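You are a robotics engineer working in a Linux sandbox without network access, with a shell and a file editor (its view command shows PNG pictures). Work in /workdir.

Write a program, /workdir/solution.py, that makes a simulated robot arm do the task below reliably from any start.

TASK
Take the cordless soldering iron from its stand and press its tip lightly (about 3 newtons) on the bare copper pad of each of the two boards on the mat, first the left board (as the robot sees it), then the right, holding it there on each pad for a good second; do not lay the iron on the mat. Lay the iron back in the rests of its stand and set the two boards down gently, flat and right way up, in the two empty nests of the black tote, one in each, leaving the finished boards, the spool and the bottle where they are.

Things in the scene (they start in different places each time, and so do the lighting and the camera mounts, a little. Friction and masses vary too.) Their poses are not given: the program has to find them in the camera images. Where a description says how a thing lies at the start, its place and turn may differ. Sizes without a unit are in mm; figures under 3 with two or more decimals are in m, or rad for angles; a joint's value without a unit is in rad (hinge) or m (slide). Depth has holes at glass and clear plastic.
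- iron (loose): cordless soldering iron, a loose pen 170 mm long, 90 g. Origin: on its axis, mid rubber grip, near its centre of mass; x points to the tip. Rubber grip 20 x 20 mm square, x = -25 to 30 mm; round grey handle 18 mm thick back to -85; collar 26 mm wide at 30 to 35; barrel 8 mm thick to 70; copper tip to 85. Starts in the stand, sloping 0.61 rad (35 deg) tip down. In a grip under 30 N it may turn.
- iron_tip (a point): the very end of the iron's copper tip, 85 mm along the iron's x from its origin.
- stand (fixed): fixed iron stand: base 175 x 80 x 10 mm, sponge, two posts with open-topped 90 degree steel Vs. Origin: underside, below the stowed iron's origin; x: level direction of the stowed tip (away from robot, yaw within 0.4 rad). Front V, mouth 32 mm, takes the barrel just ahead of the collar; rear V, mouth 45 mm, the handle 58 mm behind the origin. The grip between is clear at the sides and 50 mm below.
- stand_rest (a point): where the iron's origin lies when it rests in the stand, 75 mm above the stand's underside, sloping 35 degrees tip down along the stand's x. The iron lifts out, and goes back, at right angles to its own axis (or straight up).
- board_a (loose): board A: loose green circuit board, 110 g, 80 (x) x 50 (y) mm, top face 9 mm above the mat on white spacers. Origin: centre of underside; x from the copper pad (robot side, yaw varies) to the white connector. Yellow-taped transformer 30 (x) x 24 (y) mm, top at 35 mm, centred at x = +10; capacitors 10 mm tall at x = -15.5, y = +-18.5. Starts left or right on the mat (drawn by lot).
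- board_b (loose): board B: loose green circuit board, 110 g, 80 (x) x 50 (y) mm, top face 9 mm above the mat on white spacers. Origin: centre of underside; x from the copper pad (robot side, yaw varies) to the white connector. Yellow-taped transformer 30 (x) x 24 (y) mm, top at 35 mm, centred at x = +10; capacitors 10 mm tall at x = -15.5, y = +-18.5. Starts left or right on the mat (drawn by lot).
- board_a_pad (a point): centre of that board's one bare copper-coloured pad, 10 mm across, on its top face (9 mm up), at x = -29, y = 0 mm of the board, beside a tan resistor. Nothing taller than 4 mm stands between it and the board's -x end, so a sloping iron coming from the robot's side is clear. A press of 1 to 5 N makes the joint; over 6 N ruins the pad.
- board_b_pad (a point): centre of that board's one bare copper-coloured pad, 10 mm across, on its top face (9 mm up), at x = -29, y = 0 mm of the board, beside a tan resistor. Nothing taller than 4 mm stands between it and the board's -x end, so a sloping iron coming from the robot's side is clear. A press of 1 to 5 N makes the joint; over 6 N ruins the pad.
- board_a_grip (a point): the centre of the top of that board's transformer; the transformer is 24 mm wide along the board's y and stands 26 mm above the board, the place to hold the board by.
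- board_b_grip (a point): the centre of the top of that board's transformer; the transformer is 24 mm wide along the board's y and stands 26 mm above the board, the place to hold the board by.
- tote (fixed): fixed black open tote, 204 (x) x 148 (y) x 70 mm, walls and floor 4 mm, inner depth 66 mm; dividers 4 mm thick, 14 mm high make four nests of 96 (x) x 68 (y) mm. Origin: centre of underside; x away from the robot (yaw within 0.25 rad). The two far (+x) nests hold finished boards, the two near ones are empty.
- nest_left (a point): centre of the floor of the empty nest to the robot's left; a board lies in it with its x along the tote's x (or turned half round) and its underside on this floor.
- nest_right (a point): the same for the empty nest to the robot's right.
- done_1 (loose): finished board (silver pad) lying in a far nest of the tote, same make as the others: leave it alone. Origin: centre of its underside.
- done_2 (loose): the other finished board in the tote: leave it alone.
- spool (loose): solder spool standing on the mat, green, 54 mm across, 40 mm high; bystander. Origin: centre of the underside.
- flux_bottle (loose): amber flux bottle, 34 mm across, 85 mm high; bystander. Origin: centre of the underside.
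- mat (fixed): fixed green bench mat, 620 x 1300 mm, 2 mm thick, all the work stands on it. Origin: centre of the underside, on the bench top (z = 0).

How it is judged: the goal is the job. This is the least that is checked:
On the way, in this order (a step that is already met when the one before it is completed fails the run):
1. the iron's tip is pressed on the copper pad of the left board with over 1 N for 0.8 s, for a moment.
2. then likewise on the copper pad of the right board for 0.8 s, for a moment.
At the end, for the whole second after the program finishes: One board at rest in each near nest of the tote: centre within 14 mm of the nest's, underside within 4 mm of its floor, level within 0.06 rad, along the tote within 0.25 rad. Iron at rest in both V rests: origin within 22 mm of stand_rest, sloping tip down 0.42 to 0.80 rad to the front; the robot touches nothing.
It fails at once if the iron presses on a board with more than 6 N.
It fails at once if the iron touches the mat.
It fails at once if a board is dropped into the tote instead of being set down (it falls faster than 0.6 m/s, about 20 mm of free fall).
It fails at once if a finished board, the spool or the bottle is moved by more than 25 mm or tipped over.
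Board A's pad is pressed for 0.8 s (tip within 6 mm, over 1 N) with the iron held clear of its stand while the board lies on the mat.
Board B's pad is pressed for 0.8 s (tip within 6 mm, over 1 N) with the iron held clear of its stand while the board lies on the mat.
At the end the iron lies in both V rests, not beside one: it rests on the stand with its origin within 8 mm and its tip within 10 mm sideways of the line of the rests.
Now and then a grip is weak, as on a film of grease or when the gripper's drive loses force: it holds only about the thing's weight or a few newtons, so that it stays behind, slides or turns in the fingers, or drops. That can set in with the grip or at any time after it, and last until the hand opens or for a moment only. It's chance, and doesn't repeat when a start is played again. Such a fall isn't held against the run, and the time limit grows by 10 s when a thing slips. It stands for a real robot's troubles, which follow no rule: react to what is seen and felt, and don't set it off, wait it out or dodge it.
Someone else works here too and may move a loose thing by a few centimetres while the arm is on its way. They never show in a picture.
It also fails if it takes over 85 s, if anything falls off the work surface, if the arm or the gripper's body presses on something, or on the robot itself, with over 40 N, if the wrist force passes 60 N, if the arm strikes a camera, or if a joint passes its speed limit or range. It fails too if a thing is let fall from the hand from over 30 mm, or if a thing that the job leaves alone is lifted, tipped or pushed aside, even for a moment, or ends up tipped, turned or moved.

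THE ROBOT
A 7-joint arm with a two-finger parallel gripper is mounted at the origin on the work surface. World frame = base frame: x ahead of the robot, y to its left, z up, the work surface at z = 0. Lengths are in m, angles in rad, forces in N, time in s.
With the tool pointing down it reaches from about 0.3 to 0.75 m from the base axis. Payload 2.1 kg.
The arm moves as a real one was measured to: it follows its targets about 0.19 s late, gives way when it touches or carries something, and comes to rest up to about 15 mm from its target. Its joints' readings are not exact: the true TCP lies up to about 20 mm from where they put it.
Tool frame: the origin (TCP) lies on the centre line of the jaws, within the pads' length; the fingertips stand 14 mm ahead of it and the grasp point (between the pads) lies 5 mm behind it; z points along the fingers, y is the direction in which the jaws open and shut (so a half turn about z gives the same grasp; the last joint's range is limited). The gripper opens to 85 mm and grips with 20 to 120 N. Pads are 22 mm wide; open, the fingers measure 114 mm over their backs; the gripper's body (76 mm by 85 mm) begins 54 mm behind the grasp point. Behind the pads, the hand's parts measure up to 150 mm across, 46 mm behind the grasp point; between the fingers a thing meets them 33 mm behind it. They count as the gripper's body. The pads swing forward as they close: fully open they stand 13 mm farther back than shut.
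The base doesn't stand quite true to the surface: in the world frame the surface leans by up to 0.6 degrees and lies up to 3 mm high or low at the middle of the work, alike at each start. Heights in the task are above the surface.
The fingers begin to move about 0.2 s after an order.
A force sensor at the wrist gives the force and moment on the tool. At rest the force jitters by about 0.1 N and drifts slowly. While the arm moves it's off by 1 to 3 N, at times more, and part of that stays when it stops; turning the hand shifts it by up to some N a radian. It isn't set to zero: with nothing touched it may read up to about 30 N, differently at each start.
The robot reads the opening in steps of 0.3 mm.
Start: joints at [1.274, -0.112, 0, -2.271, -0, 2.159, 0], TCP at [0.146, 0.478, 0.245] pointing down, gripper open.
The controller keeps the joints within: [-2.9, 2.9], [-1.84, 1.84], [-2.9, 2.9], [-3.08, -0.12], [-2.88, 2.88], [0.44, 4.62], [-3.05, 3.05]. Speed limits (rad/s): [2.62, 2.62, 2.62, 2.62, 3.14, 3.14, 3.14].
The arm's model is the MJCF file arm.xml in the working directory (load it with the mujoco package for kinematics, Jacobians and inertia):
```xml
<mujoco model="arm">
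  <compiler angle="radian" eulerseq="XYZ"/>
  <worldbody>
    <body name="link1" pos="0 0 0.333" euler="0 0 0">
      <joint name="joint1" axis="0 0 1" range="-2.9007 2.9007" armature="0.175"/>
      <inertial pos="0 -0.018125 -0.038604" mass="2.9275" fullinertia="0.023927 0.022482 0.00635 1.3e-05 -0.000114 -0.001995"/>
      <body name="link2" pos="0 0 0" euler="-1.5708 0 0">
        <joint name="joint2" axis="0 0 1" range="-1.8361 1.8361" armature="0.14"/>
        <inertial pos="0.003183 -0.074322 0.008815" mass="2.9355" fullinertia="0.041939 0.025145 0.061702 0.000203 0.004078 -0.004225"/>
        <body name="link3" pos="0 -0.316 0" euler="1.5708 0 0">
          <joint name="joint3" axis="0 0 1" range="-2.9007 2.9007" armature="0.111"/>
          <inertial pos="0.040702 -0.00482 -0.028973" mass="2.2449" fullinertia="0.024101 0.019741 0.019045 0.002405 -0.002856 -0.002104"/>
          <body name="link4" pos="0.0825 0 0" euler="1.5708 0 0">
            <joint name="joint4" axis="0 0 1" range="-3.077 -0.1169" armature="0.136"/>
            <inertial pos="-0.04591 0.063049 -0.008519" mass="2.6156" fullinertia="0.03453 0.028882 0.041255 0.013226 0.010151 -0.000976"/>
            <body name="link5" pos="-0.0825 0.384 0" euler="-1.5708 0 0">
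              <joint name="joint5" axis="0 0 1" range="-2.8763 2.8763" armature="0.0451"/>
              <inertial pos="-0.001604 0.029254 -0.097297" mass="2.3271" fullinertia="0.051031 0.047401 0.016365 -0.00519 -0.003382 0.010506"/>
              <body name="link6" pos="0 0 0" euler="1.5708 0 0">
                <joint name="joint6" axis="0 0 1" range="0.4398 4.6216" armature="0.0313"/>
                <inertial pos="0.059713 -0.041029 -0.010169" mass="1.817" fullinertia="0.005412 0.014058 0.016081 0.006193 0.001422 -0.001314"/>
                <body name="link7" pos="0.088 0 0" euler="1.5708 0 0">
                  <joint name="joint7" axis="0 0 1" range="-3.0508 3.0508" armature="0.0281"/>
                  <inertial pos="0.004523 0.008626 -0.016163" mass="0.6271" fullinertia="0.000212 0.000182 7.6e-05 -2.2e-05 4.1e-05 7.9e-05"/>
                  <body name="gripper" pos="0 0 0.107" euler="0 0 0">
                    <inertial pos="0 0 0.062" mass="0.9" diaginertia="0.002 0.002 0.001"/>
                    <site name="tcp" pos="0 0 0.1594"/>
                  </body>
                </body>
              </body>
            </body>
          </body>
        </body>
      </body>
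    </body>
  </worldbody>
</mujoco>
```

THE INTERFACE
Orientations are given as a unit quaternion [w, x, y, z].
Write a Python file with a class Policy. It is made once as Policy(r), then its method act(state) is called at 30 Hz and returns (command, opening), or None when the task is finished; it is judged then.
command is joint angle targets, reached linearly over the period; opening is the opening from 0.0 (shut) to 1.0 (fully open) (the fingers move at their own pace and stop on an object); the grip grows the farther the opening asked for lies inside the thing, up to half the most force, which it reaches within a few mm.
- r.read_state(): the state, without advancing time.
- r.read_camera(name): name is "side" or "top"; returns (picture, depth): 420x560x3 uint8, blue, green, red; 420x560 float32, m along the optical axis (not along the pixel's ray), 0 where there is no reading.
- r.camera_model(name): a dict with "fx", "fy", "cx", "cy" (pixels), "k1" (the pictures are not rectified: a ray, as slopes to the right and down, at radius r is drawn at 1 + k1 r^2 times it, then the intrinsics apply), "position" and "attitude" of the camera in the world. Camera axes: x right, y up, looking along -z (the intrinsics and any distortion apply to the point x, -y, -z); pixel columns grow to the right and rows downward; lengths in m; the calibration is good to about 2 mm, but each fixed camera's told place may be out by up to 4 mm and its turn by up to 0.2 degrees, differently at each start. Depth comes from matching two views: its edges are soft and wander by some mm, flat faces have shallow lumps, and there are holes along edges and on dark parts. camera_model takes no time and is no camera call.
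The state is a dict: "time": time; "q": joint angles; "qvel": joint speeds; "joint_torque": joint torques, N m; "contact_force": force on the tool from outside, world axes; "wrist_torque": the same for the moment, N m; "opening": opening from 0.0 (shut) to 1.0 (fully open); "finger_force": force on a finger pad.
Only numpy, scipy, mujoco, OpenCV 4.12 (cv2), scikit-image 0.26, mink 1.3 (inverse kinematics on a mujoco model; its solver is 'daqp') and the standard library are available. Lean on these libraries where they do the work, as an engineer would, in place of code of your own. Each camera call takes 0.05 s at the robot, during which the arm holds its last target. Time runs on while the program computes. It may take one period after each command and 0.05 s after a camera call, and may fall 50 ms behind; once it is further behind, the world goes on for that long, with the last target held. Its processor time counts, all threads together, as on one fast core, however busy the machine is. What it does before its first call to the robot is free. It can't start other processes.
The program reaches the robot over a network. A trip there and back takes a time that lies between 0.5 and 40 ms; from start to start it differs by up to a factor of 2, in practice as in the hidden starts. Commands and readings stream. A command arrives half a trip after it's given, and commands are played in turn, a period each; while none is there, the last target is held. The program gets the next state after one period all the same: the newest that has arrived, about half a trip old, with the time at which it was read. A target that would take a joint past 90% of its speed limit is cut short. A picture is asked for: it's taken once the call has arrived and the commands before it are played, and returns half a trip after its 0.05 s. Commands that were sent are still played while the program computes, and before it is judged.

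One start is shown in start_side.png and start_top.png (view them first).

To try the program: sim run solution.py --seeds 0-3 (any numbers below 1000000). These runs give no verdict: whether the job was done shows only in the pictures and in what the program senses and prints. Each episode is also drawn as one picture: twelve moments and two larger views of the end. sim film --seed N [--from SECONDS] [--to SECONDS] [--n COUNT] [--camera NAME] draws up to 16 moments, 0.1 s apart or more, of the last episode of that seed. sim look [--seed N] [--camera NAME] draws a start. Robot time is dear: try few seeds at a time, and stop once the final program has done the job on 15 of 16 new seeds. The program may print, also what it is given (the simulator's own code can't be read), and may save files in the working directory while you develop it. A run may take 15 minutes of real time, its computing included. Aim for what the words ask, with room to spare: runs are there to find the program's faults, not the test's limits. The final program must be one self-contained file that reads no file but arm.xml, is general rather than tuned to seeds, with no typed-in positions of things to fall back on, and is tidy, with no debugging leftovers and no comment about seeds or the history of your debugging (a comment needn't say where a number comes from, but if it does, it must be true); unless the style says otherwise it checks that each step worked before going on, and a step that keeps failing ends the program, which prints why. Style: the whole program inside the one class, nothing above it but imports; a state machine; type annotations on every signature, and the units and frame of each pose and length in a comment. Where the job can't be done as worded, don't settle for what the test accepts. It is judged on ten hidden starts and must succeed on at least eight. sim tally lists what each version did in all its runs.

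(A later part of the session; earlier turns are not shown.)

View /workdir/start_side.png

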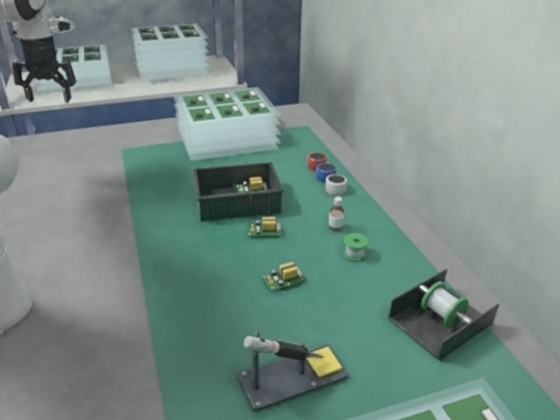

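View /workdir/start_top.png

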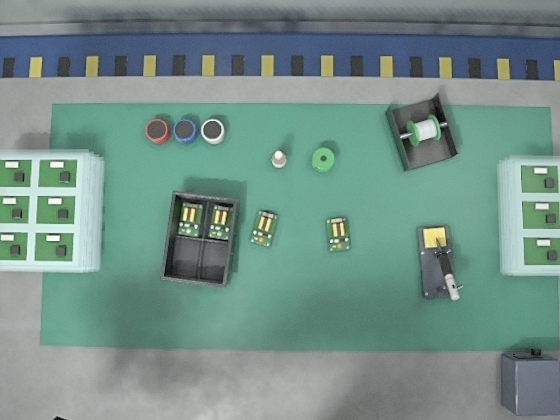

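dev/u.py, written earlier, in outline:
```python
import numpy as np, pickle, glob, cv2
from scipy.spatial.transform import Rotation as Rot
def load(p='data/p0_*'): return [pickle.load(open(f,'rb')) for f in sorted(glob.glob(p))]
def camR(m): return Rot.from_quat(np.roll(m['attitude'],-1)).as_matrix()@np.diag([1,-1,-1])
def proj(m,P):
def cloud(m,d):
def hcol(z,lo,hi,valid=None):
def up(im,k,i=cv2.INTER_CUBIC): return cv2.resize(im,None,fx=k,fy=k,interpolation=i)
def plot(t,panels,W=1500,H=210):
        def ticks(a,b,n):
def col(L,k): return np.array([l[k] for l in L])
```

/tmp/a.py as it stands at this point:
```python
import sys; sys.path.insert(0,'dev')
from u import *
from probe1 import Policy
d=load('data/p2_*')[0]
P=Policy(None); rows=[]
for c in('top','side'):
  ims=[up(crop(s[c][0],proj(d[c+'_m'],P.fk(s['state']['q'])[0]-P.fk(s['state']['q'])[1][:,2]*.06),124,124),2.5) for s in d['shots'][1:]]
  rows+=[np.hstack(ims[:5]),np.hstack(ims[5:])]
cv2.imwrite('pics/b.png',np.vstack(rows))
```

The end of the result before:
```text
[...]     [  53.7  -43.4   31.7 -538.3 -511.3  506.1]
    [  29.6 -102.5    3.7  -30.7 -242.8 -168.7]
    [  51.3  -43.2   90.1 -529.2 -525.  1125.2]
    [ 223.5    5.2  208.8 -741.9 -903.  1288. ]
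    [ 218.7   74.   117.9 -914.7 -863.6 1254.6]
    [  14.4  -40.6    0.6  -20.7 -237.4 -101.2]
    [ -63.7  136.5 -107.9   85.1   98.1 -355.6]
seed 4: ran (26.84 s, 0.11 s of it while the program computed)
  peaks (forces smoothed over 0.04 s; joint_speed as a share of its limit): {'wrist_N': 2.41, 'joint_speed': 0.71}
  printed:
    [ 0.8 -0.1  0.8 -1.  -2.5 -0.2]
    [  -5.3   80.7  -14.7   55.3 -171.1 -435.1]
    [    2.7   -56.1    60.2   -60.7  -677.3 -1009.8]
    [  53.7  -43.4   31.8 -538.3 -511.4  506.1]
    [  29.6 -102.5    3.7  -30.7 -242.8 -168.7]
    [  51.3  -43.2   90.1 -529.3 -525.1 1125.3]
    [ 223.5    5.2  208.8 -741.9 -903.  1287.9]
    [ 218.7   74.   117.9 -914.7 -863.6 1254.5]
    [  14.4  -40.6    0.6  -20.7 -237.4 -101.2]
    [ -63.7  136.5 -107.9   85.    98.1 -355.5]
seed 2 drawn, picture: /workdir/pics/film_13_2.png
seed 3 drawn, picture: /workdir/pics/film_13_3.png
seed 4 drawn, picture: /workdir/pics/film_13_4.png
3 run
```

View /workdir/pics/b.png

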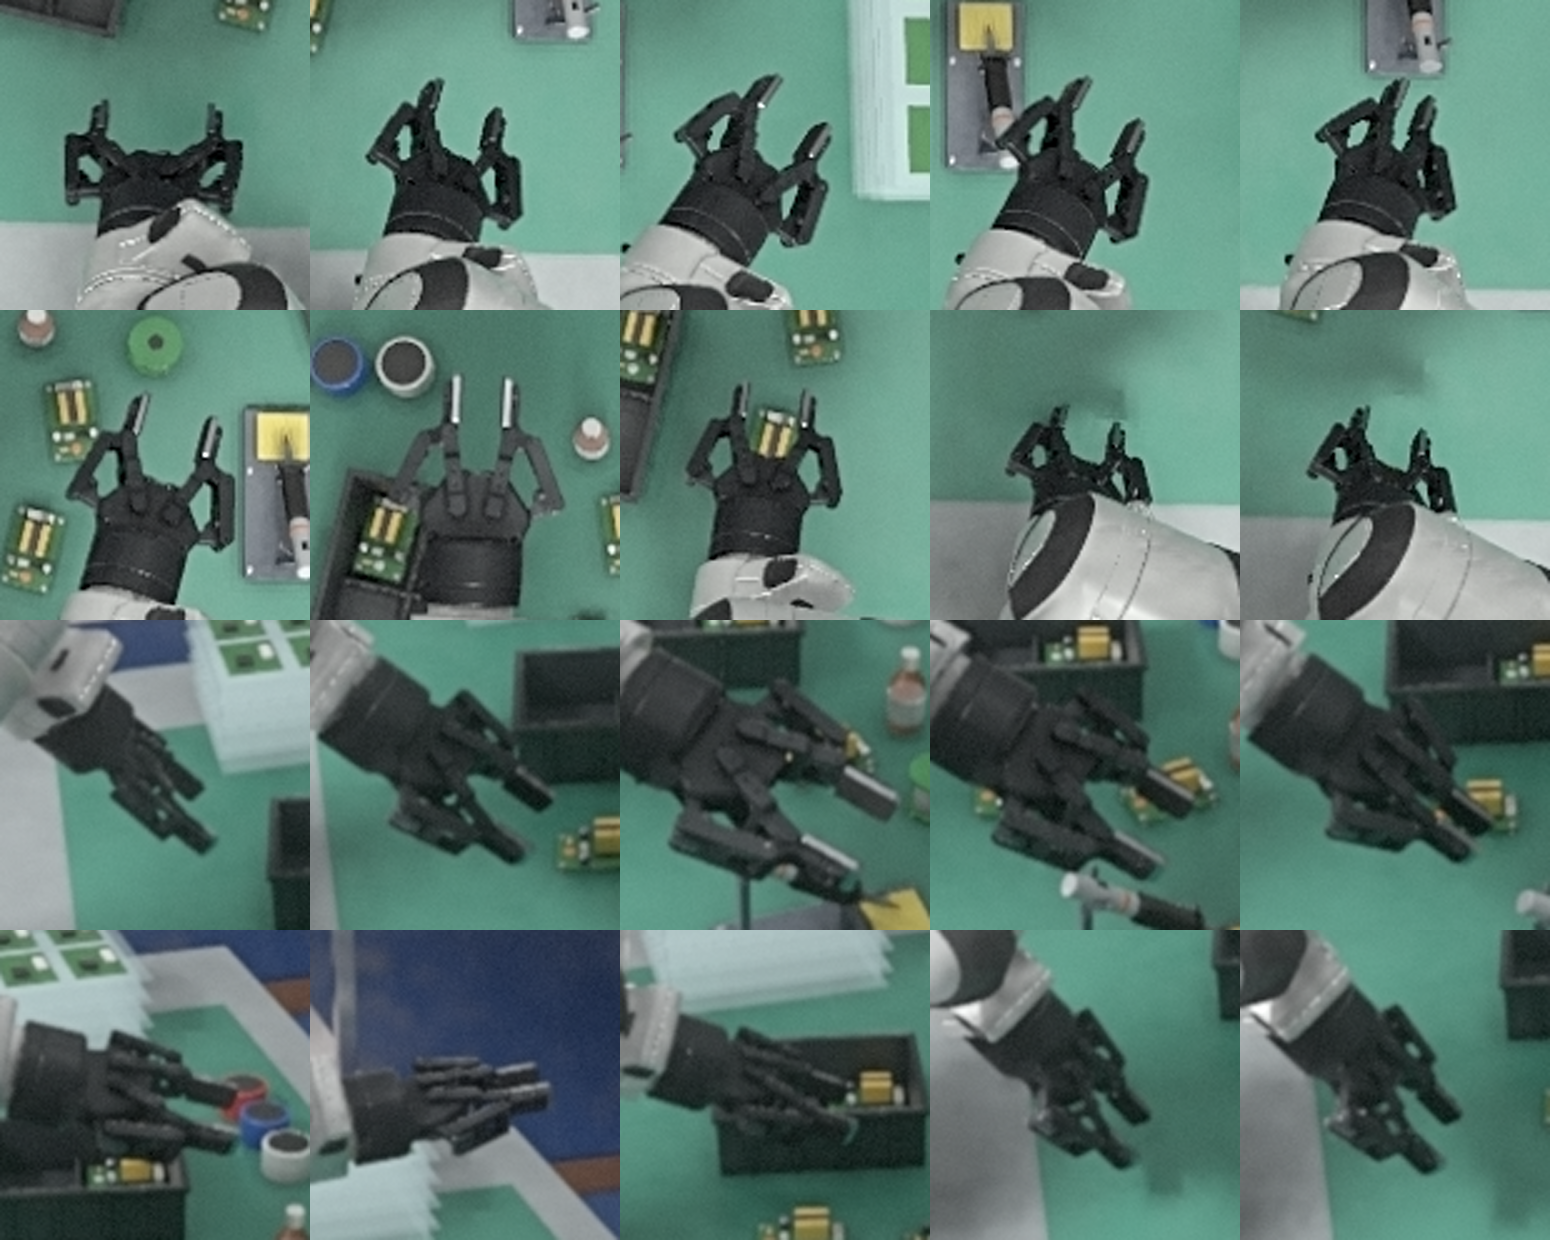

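```bash
cd /workdir; cat > /tmp/a.py <<'E'
import sys; sys.path.insert(0,'dev')
from u import *
np.set_printoptions(precision=2,suppress=True,linewidth=160)
d=load('data/p2_*')[0]
for l in d['log'][40:220:10]: print(round(l['time'],2),l['ref'],l['q'])
import mink,inspect
print(inspect.signature(mink.solve_ik),inspect.signature(mink.FrameTask.__init__),inspect.signature(mink.PostureTask.__init__),inspect.signature(mink.ConfigurationLimit.__init__))
E
python /tmp/a.py
```

```text
1.46 [ 0.33 -0.52 -0.   -3.01 -0.96  3.    1.  ] [ 0.51 -0.57 -0.   -3.   -0.68  2.88  0.75]
1.79 [ 0.09 -0.35 -0.   -2.83 -1.87  3.09  1.91] [ 0.15 -0.39  0.   -2.89 -1.4   3.08  1.36]
2.12 [ 0.08 -0.33 -0.   -2.79 -2.    3.08  2.06] [ 0.08 -0.33 -0.   -2.8  -2.    3.08  2.02]
2.46 [ 0.08 -0.33 -0.   -2.79 -2.    3.08  2.06] [ 0.08 -0.33 -0.   -2.79 -2.    3.08  2.06]
2.92 [ 0.06 -0.32 -0.   -2.79 -2.05  3.1   2.09] [ 0.08 -0.33 -0.   -2.79 -2.01  3.08  2.06]
3.25 [-0.04 -0.29 -0.   -2.7  -2.47  3.18  2.44] [-0.01 -0.31 -0.   -2.75 -2.24  3.14  2.23]
3.58 [ 0.05 -0.27 -0.   -2.67 -3.8   3.19  3.84] [-0.02 -0.25  0.   -2.62 -2.8   3.21  2.84]
3.92 [-0.16 -0.27 -0.   -2.74 -4.49  3.04  4.37] [ 0.03 -0.24  0.01 -2.65 -2.86  3.2   3.02]
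4.25 [-0.33 -0.22 -0.   -2.7  -4.69  2.93  4.43] [-0.06 -0.24  0.   -2.68 -2.86  3.12  3.03]
4.58 [-0.37 -0.21 -0.   -2.68 -4.73  2.91  4.44] [-0.18 -0.24  0.   -2.69 -2.86  3.04  3.03]
4.92 [-0.37 -0.21 -0.   -2.68 -4.73  2.91  4.44] [-0.26 -0.24 -0.   -2.69 -2.86  2.98  3.03]
5.38 [-0.37 -0.2  -0.   -2.68 -4.74  2.9   4.44] [-0.32 -0.23 -0.   -2.69 -2.86  2.94  3.03]
5.72 [-0.41 -0.16 -0.   -2.63 -4.84  2.86  4.48] [-0.34 -0.22 -0.   -2.68 -2.86  2.92  3.03]
6.05 [-0.48 -0.06 -0.   -2.51 -5.03  2.77  4.55] [-0.38 -0.19 -0.   -2.66 -2.86  2.89  3.03]
6.38 [-0.54  0.06 -0.   -2.36 -5.2   2.67  4.6 ] [-0.42 -0.14 -0.   -2.6  -2.86  2.83  3.03]
6.72 [-0.58  0.15 -0.   -2.23 -5.32  2.59  4.63] [-0.47 -0.07 -0.   -2.51 -2.86  2.77  3.03]
7.05 [-0.59  0.18 -0.   -2.19 -5.35  2.56  4.64] [-0.51  0.   -0.   -2.41 -2.86  2.7   3.03]
7.38 [-0.59  0.18 -0.   -2.19 -5.35  2.56  4.64] [-0.54  0.06 -0.   -2.34 -2.86  2.66  3.03]
(configuration: mink.configuration.Configuration, tasks: Sequence[mink.tasks.task.BaseTask], dt: float, solver: str, damping: float = 1e-12, safety_break: bool = False, limits: Optional[Sequence[mink.limits.limit.Limit]] = None, constraints: Optional[Sequence[mink.tasks.task.Task]] = None, **kwargs) -> numpy.ndarray (self, frame_name: 'str | int', frame_type: 'str', position_cost: 'npt.ArrayLike', orientation_cost: 'npt.ArrayLike', gain: 'float' = 1.0, lm_damping: 'float' = 0.0) (self, model: 'mujoco.MjModel', cost: 'npt.ArrayLike', gain: 'float' = 1.0, lm_damping: 'float' = 0.0) (self, model: mujoco._structs.MjModel, gain: float = 0.95, min_distance_from_limits: float = 0.0)
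```

```bash
cd /workdir; cat > dev/vis.py <<'E'
import cv2, numpy as np, core
from scipy.spatial.transform import Rotation
SH=dict(
 core=3.7,cx0=30,cx1=38,cy=13,cz=16,sx=35.5,sy=20.5,sr=2.5,capr=4,xx=-15.5,xy=6,xw=2.5,xl=4.5,rx=-29,ry=11.5,
 b0=-68,s0=48,s1=100,sy2=27,sz=18,k0=-60,k1=40,ky=32,p0=-56,p1=28,pw=8,
 rimx=104,rimy=76,inx=98,iny=70,
 gr=38,gz0=-160,gz1=-112,px=16,py=38,pz=-90,py2=20,pz2=-75,dw=9,dr=6,cw=12,cr=5,lw=19,lr=5,fw=12,fr=6,padt=7.5,tip=44.5,padw=11,cb=4,fz=14,fy=4,px0=25,py0=38)
class Policy(core.Policy):
    COLOURS={"mat":(115,140,75),"pcb":(60,105,55),"tape":(110,195,215),"tape side":(35,105,120),"tape end":(25,70,80),"core":(55,80,90),
      "plug":(195,195,195),"screw":(175,190,175),"can":(200,210,200),"black":(35,40,35),"pad":(105,150,195),"resistor":(110,160,165),
      "base":(100,92,88),"base side":(45,45,40),"sponge":(90,195,205),"sponge side":(45,110,115),"post":(50,55,45),"grip":(42,42,42),"handle":(165,165,165),"barrel":(90,100,95),"copper":(50,75,95),
      "wall":(30,34,28),"rim":(70,70,70),"hollow":(45,45,45),"hand":(38,38,38),"wrist":(170,170,170)}
    @staticmethod
    def _box(x,y,z):
        return np.array([(a,b,c) for a in x for b in y for c in z])/1000
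    @staticmethod
    def _rod(axis,ends,radii,centre=(0,0)):
        angle=np.linspace(0,2*np.pi,16,endpoint=False); ring=np.c_[np.cos(angle),np.sin(angle)]
        return np.vstack([np.insert(ring*r+centre,axis,e,axis=1) for e,r in zip(ends,np.broadcast_to(radii,len(ends)))])/1000
    @staticmethod
    def _placed(parts,pose):
        return [(n,v@pose[:3,:3].T+pose[:3,3]) for n,v in parts]
    def _board_shape(s,h=SH):
        box,rod=s._box,s._rod
        p=[("pcb",box((-40,40),(-25,25),(7.5,9)))]
        p+=[("screw",rod(2,(9.5,),h['sr'],(a*h['sx'],b*h['sy']))) for a in(-1,1) for b in(-1,1)]
        p+=[("pad",rod(2,(9,),5,(-29,0))),("resistor",box((h['rx']-1.5,h['rx']+1.5),(h['ry']-3.5,h['ry']+3.5),(9,11))),("black",box((-19,-12),(-11,-1),(9,11))),
            ("can",box((h['xx']-h['xw'],h['xx']+h['xw']),(h['xy']-h['xl'],h['xy']+h['xl']),(12,)))]
        for y in(18.5,-18.5): p+=[("black",rod(2,(9,19),h['capr'],(-15.5,y))),("can",rod(2,(19,),h['capr'],(-15.5,y)))]
        p+=[("plug",box((h['cx0'],h['cx1']),(-h['cy'],h['cy']),(h['cz'],))),("tape end",box((-5,25),(-12,12),(9,35))),("tape side",box((-5,25),(-12,),(9,35))),("tape",box((-5,25),(-12,12),(35,))),("core",box((-5,25),(-h['core'],h['core']),(35,)))]
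        return p
    def _iron_shape(s):
        rod=s._rod
        return [("copper",rod(0,(70,85),(3,1))),("barrel",rod(0,(35,70),4)),("grip",rod(0,(30,35),13)),("grip",s._box((-25,30),(-10,10),(-10,10))),("handle",rod(0,(-85,-25),9))]
    def _stand_shape(s,h=SH):
        box,rod=s._box,s._rod; b=(h['b0'],h['b0']+175); sp=(h['s0'],h['s1']); sy=(-h['sy2'],h['sy2'])
        p=[("base side",box(b,(-40,40),(0,10))),("base",box(b,(-40,40),(10,))),("sponge side",box(sp,sy,(10,h['sz']))),("sponge",box(sp,sy,(h['sz'],)))]
        p+=[("screw",rod(2,(11,),3.5,(x,y))) for x in(h['k0'],h['k1']) for y in(-h['ky'],h['ky'])]
        p+=[("post",box((x-3,x+3),(-h['pw'],h['pw']),(10,z))) for x,z in((h['p0'],95),(h['p1'],47))]
        return p+s._placed(s._iron_shape(),s._pose((0,0,.075),0,.61))
    def _tote_shape(s,h=SH):
        box=s._box
        return [("wall",box((-102,102),(-74,74),(0,70))),("rim",box((-h['rimx'],h['rimx']),(-h['rimy'],h['rimy']),(70,))),("hollow",box((-h['inx'],h['inx']),(-h['iny'],h['iny']),(70,)))]
    def _hand_shape(s,opening,h=SH):
        box,rod=s._box,s._rod
        y=7.7+42.5*opening; a=np.arcsin((y-13.2)/57.5); z=-87.7+57.5*np.cos(a); sw=0.699-a-0.129
        knuckle=np.array((30.6+31.8*np.cos(sw),-93.7+31.8*np.sin(sw))); heel=np.array((y+18,z-6.5)); mid=(knuckle+heel)/2+(h['cb'],0)
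        def link(pts,w,r): return np.vstack([rod(0,(-w,w),r,c)[::2] for c in pts])
        f=[link([(30.6,-93.7),knuckle],h['dw'],h['dr']),link([knuckle,mid,heel],h['cw'],h['cr']),link([(13.2,-87.7),(y,z)],h['lw'],h['lr']),link([heel,(y,z),(y+h['fy']-6,z+h['fz']-6)],h['fw'],h['fr']),
           box((-h['padw'],h['padw']),(y-7.7,y-7.7+h['padt']),(z+7,z+h['tip']))]
        body=[rod(2,(h['gz0'],h['gz1']),h['gr']),np.vstack([box((-h['px0'],h['px0']),(-h['py0'],h['py0']),(h['gz1'],)),box((-h['px'],h['px']),(-h['py'],h['py']),(h['pz'],)),box((-h['px'],h['px']),(-h['py2'],h['py2']),(h['pz2'],))])]
        return [("hand",v) for v in body+f+[v*(1,-1,1) for v in f]]
    def _mount(s,model):
        u,v=np.meshgrid(np.arange(560),np.arange(420))
        drawn=np.dstack([(u-model['cx'])/model['fx'],(v-model['cy'])/model['fy']]).astype(np.float32); slope=drawn
        for _ in range(4): slope=drawn/(1+np.float32(model['k1'])*(slope**2).sum(2,keepdims=True))
        pose=np.eye(4); pose[:3,3]=model['position']; pose[:3,:3]=Rotation.from_quat(np.roll(model['attitude'],-1)).as_matrix()*(1,-1,-1)
        return dict(model,pose=pose,rays=np.dstack([slope,np.ones_like(slope[...,0])]))
    @staticmethod
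    def _project(view,points):
        local=(points-view['pose'][:3,3])@view['pose'][:3,:3]; slope=local[...,:2]/local[...,2:]
        return slope*(1+view['k1']*(slope**2).sum(-1,keepdims=True))*(view['fx'],view['fy'])+(view['cx'],view['cy'])
    @staticmethod
    def _cloud(view):
        return cv2.transform(view['rays']*view['depth'][...,None],view['pose'][:3])
    @staticmethod
    def _cast(view,pixel,height):
        ray=view['pose'][:3,:3]@cv2.getRectSubPix(view['rays'],(1,1),tuple(map(float,pixel)))[0,0]; eye=view['pose'][:3,3]
        return eye+ray*(height-eye[2])/ray[2]
    def _level(s,view):
        pts=s._cloud(view)[::2,::2].reshape(-1,3).astype(float)
        pts=pts[(abs(pts[:,2])<.025)&(pts[:,0]>.28)&(np.hypot(pts[:,0],pts[:,1])<.8)]
        for _ in range(4):
            A=np.c_[pts[:,:2],np.ones(len(pts))]; pl=np.linalg.lstsq(A,pts[:,2],rcond=None)[0]; r=A@pl-pts[:,2]; pts=pts[abs(r)<2.2*r.std()]
        view['pose'][:]=s._nudge(np.eye(4),(0,0,-pl[2],-pl[1],pl[0],0))@view['pose']
    def _window(s,view,parts,margin):
        px=s._project(view,np.vstack([v for _,v in parts]))
        lo=np.clip(np.floor(px.min(0))-margin,0,(552,412)).astype(int); hi=np.clip(np.ceil(px.max(0))+margin+1,lo+8,(560,420)).astype(int)
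        return slice(lo[1],hi[1]),slice(lo[0],hi[0])
    def _paint(s,view,window,parts,inks):
        rows,cols=window; k=4
        canvas=np.zeros(((rows.stop-rows.start)*k,(cols.stop-cols.start)*k,4),np.uint8)
        px=s._project(view,np.vstack([v for _,v in parts])); px=np.round((((px-(cols.start,rows.start))+.5)*k-.5)*16).astype(np.int32); i=0
        for n,v in parts:
            cv2.fillConvexPoly(canvas,cv2.convexHull(px[i:i+len(v)]),inks.get(n,(0,0,0,0)),shift=4); i+=len(v)
        for _ in range(2): canvas=cv2.resize(canvas,None,fx=.5,fy=.5,interpolation=cv2.INTER_AREA)
        return cv2.GaussianBlur(canvas.astype(np.float32),(5,5),.85)
    def _hidden(s,view,window,parts):
        near=((np.vstack([v for _,v in parts])-view['pose'][:3,3])@view['pose'][:3,2]).min()
        d=view['depth'][window]
        hid=cv2.dilate(((d>0)&(d<near-.03)).astype(np.uint8),np.ones((7,7)))>0
        if view.get('screen'): hid|=s._paint(view,window,view['screen'],{n:(255,)*4 for n,_ in view['screen']})[...,3]>5
        return hid
    def _search(s,view,parts,reach):
        win=s._window(view,parts,3); big=s._window(view,parts,3+reach)
        t=s._paint(view,win,parts,{n:(*c,255) for n,c in s.COLOURS.items()}); a=t[...,3:]/255
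        tm=t[...,:3]+(1-a)*np.float32(s.COLOURS['mat']); mask=cv2.dilate((a>.3).astype(np.uint8),np.ones((7,7)))*~s._hidden(view,win,parts)
        if mask.sum()<60: return -1,np.zeros(2)
        sc=np.nan_to_num(cv2.matchTemplate(view['image'][big],tm,cv2.TM_CCOEFF_NORMED,mask=mask),posinf=0,neginf=0)
        _,best,_,at=cv2.minMaxLoc(sc)
        return best,np.array(at,float)+(big[1].start-win[1].start,big[0].start-win[0].start)
    def _compare(s,view,parts,variants):
        win=s._window(view,parts,6); img=view['image'][win]; seen=~s._hidden(view,win,parts)
        names=list(dict.fromkeys(n for n,_ in parts))
        cover=np.dstack([s._paint(view,win,parts,dict(zip(names[i:i+4],(255*np.eye(4)).tolist()))) for i in range(0,len(names),4)])[...,:len(names)]/255
        alpha=cover.sum(2); clear=((alpha<.02)&seen).astype(np.float32)[...,None]+1e-5
        back=cv2.GaussianBlur(np.dstack([img*clear,clear]),(0,0),1.8); back=back[...,:3]/back[...,3:]
        use=seen&(alpha>.003)
        if use.sum()<30: return np.zeros((len(variants),0)),np.zeros(0),0.
        A=cover[use]; back=back[use]; y=img[use]-(1-alpha[use,None])*back; nominal=np.float32([s.COLOURS[n] for n in names])
        colours=np.linalg.solve(A.T@A+.5*np.eye(len(names)),A.T@y+.5*nominal).clip(0,255)
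        inks={n:(*c,255) for n,c in zip(names,colours.tolist())}
        def shade(p):
            t=s._paint(view,win,p,inks)[use]; return t[:,:3]-t[:,3:]/255*back
        res=y-A@colours
        w=1/np.sqrt(20**2+(res**2).mean(1,keepdims=True))/3
        J=np.array([((shade(a)-shade(b))*w).ravel() for a,b in variants])
        return J,(res*w).ravel(),1-(res**2).sum()/((img[use]-img[use].mean(0))**2).sum()
    def _fit(s,views,build,step,info,start=None,rounds=6):
        step=np.asarray(step,float); x=np.zeros(len(step)) if start is None else np.array(start,float)
        for _ in range(rounds):
            variants=[(build(x+d/2),build(x-d/2)) for d in np.diag(step)]; parts=build(x); H=info.copy(); g=-info@x; q=[]
            for v in views:
                J,r,qq=s._compare(v,parts,variants); J=J/step[:,None]; H+=J@J.T; g+=J@r; q.append(qq)
            dx=np.linalg.solve(H,g); x+=dx
            if (abs(dx)<.04*step).all(): break
        return x,H,q
    def _settle(s,views,shape,pose):
        def at(x): return s._nudge(pose,(x[0],x[1],0,0,0,x[2]))
        size=max(np.abs(v).max() for _,v in shape)
        x,H,q=s._fit(views,lambda x:s._placed(shape,at(x)),(.003,.003,.003/size),np.diag(1/np.array([.02,.02,.3])**2),rounds=8)
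        return at(x),q
    def _yellow(s,view):
        b,g,r=cv2.split(view['image']); m=((r-b>45)&(g-b>40)&(r>.85*g)).astype(np.uint8)
        _,_,st,ce=cv2.connectedComponentsWithStats(cv2.morphologyEx(m,cv2.MORPH_CLOSE,np.ones((5,5))))
        return [c for c,a in zip(ce[1:],st[1:,4]) if 40<a<1500]
    def _match(s,view,shape,anchor,point,yaws,reach):
        best=(-2,None)
        for yaw in yaws:
            pose=s._pose(point,yaw)@s._pose(-np.array(anchor)); sc,sh=s._search(view,s._placed(shape,pose),reach)
            if sc>best[0]: best=(sc,s._nudge(pose,s._cast(view,s._project(view,point)+sh,point[2])-point))
        return best
    def _find_tote(s,view):
        P=s._cloud(view); P=P[(P[...,2]>.04)&(P[...,2]<.085)&(view['image'].max(2)<130)]; cell=.005
        grid=(np.histogram2d(P[:,0],P[:,1],(180,320),((0,.9),(-.8,.8)))[0]>0).astype(np.float32); best=(-1,)
        xy=np.dstack(np.mgrid[-30:31,-30:31])*cell
        for yaw in np.arange(-.35,.36,.05):
            out=(abs(xy@s._pose((0,0,0),yaw)[:2,:2])-(.1,.072)).max(2); ring=(abs(out)<.006).astype(np.float32)
            _,sc,_,at=cv2.minMaxLoc(cv2.matchTemplate(grid,ring/ring.sum(),cv2.TM_CCORR))
            if sc>best[0]: best=(sc,s._pose(((at[1]+30.5)*cell,(at[0]+30.5)*cell-.8,0),yaw))
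        return best
    def view(s,name,shot):
        return dict(s.cams[name],image=cv2.GaussianBlur(shot[0].astype(np.float32),(3,3),.6),depth=shot[1])
    def survey(s,d,shots,verbose=False):
        s.cams={c:s._mount(d[c+'_m']) for c in('top','side')}; top,side=[s.view(c,shots[c]) for c in('top','side')]
        s._level(top); s._level(side); B,S,T=s._board_shape(),s._stand_shape(),s._tote_shape()
        sc,tote=s._find_tote(top); tote,q=s._settle([top],T,tote); log=[sc]; bs=[];ss=[]
        for px in s._yellow(top):
            p=s._cast(top,px,.035); l=np.linalg.inv(tote)@np.r_[p,1]
            if np.hypot(*p[:2])>.85 or (abs(l[:2])<(.102,.074)).all(): continue
            bs.append(s._match(top,B,(.01,0,.035),p,np.arange(-.9,.91,.15),3)); ss.append(s._match(top,S,(.075,0,.018),s._cast(top,px,.018),np.arange(-.48,.49,.08),3))
        bs.sort(key=lambda a:-a[0]); ss.sort(key=lambda a:-a[0])
        things=[(B,bs[0][1]),(B,bs[1][1]),(S,ss[0][1]),(T,tote)]; a=[];b=[];out=[];Q=[]
        for sh,p in things:
            p,q=s._settle([top],sh,p); yaw=np.arctan2(p[1,0],p[0,0]); sc2,p2=s._match(side,sh,(0,0,0),p[:3,3],[yaw],8); p2,q2=s._settle([side],sh,p2)
            a.append(p[:2,3]);b.append(p2[:2,3]); out.append(p); Q+=[(q[0],sc2,q2[0],s._gap(p,p2)[5])]
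        a=np.array(a)@(1,1j);b=np.array(b)@(1,1j)
        k=np.polyfit(b,a,1); eye=side['pose'][:3,3]; e=np.polyval(k,eye[:2]@(1,1j))
        side['pose'][:]=s._nudge(side['pose'],np.r_[np.array((e.real,e.imag,eye[2]*abs(k[0])))-eye,0,0,np.angle(k[0])])
        if verbose: print(np.round(sc,2),np.round([x[0] for x in bs],2),np.round([x[0] for x in ss],2),np.round(Q,2).ravel(),'\n   ',np.round((k[0]-1)*1e3,1),np.round((a-b)*1e3,1),np.round((a-np.polyval(k,b))*1e3,1))
        return top,side,out
    def overlay(s,view,parts,k=6,size=None):
        win=s._window(view,parts,8); im=view['image'][win].clip(0,255).astype(np.uint8)
        if size: k=size/max(im.shape[:2])
        im=cv2.resize(im,None,fx=k,fy=k,interpolation=cv2.INTER_CUBIC)
        for n,v in parts:
            px=((s._project(view,v)-(win[1].start,win[0].start)+.5)*k-.5)
            cv2.polylines(im,[cv2.convexHull((px*16).astype(np.int32))],True,(0,0,255),1,cv2.LINE_AA,4)
        if size: o=np.zeros((size,size,3),np.uint8); im=im[:size,:size]; o[:im.shape[0],:im.shape[1]]=im; im=o
        return im
E
cat >> dev/u.py <<'E'
def grid(a,n):
    a=list(a)+[a[0]*0]*(-len(a)%n); return np.vstack([np.hstack(a[i:i+n]) for i in range(0,len(a),n)])
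np.set_printoptions(precision=2,suppress=True,linewidth=180)
E
cat > /tmp/a.py <<'E'
import sys,time; sys.path.insert(0,'dev')
from u import *
import vis
D=load(); R=[]
for d in D:
    P=vis.Policy(None); t=time.time(); R.append(P.survey(d,{c:d[c][0] for c in('top','side')},True)); print(time.time()-t)
ims=[]
for top,side,o in R[:2]:
  for v in(top,side):
    for sh,p in zip((P._board_shape(),P._board_shape(),P._stand_shape(),P._tote_shape()),o): ims.append(P.overlay(v,P._placed(sh,p),size=380))
cv2.imwrite('pics/a.png',grid(ims,4))
E
OMP_NUM_THREADS=1 python /tmp/a.py
```

View /workdir/pics/a.png

```text
0.66 [0.74 0.74 0.4 ] [0.82 0.3  0.27] [ 0.86  0.48  0.74  0.04  0.83  0.5   0.7   0.03  0.79  0.57  0.76 -0.01  0.14  0.71  0.69 -0.  ] 
    (3-2.1j) [2.9-1.4j 2.4-1.9j 0.8-3.j  1.9-1.8j] [ 0.7+0.5j  0.3+0.5j -0.6-0.3j -0.4-0.6j]
0.5042064189910889
0.75 [0.79 0.77 0.44] [0.82 0.25 0.24] [ 0.86  0.57  0.79  0.    0.82  0.66  0.84  0.02  0.81  0.62  0.75 -0.01  0.19  0.69  0.65 -0.02] 
    (1.6-2.8j) [-1.4-4.6j -1.1-3.6j -1.3-4.j   0.2-2.9j] [-0.8-0.8j -0. +0.2j  0.3+0.1j  0.5+0.5j]
0.45246267318725586
0.69 [0.81 0.8  0.4 ] [0.83 0.22 0.21] [ 0.82  0.67  0.82  0.01  0.82  0.66  0.79 -0.    0.82  0.84  0.82 -0.01  0.13  0.66  0.61  0.  ] 
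    (-4.2+8.6j) [ -4.1+6.1j  -4.5+5.4j  -5.3+6.5j -10.1+3.5j] [ 1. +0.j   2. +0.j  -1.7+0.2j -1.3-0.3j]
0.4808070659637451
0.84 [0.78 0.69 0.36] [0.83 0.24 0.19] [ 0.82  0.66  0.79  0.    0.85  0.52  0.8   0.02  0.76  0.76  0.72 -0.    0.17  0.7   0.63  0.01] 
    (6.3-2.3j) [6.1 +8.4j 6.2 +7.4j 3.5 +7.8j 5.7+10.7j] [ 0.6+0.6j  0.5-1.7j -0.6+0.3j -0.5+0.8j]
0.47251152992248535
0.82 [0.79 0.74 0.42] [0.82 0.21 0.19] [ 0.85  0.62  0.79  0.01  0.76  0.58  0.77  0.03  0.76  0.76  0.73 -0.    0.18  0.67  0.59  0.01] 
    (-7.8-4.4j) [-0.3+1.j  -0.6+0.1j -1.6+3.2j  0.3-0.7j] [ 0.2-0.5j  0.1-0.1j -0.2+0.3j -0.1+0.2j]
0.4624505043029785
0.66 [0.74 0.74 0.34] [0.84 0.2  0.17] [ 0.82  0.73  0.8  -0.01  0.85  0.72  0.77  0.    0.74  0.82  0.7  -0.01  0.11  0.74  0.53  0.01] 
    (7.6-8j) [ 0.6+2.4j  0.7+1.9j -1.8+1.5j  1.9+4.9j] [ 0.5-0.9j -0.1-0.1j -0.3+0.4j -0.2+0.7j]
0.44541335105895996
0.76 [0.71 0.42] [0.82 0.08] [ 0.81  0.68  0.79 -0.    0.72  0.44  0.76 -0.05  0.73  0.81  0.73 -0.02  0.18  0.77  0.57  0.  ] 
    (-28.8+5.6j) [-4.4-11.8j -8.3+14.5j -3.9 -7.2j -6.2-13.8j] [-0.1 -1.9j -2. +11.1j  0.8-10.6j  1.3 +1.4j]
0.41765880584716797
0.74 [0.88 0.84 0.37] [0.79 0.31 0.31] [ 0.88  0.73  0.84  0.01  0.87  0.71  0.84  0.01  0.79  0.82  0.79 -0.03  0.19  0.72  0.58 -0.  ] 
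    (8.5-4.7j) [3.8+3.5j 3.7+2.9j 2.2+1.7j 5.5+6.2j] [-0.4-0.7j -0.1+0.4j  0.2-0.j   0.3+0.3j]
0.4963839054107666
```

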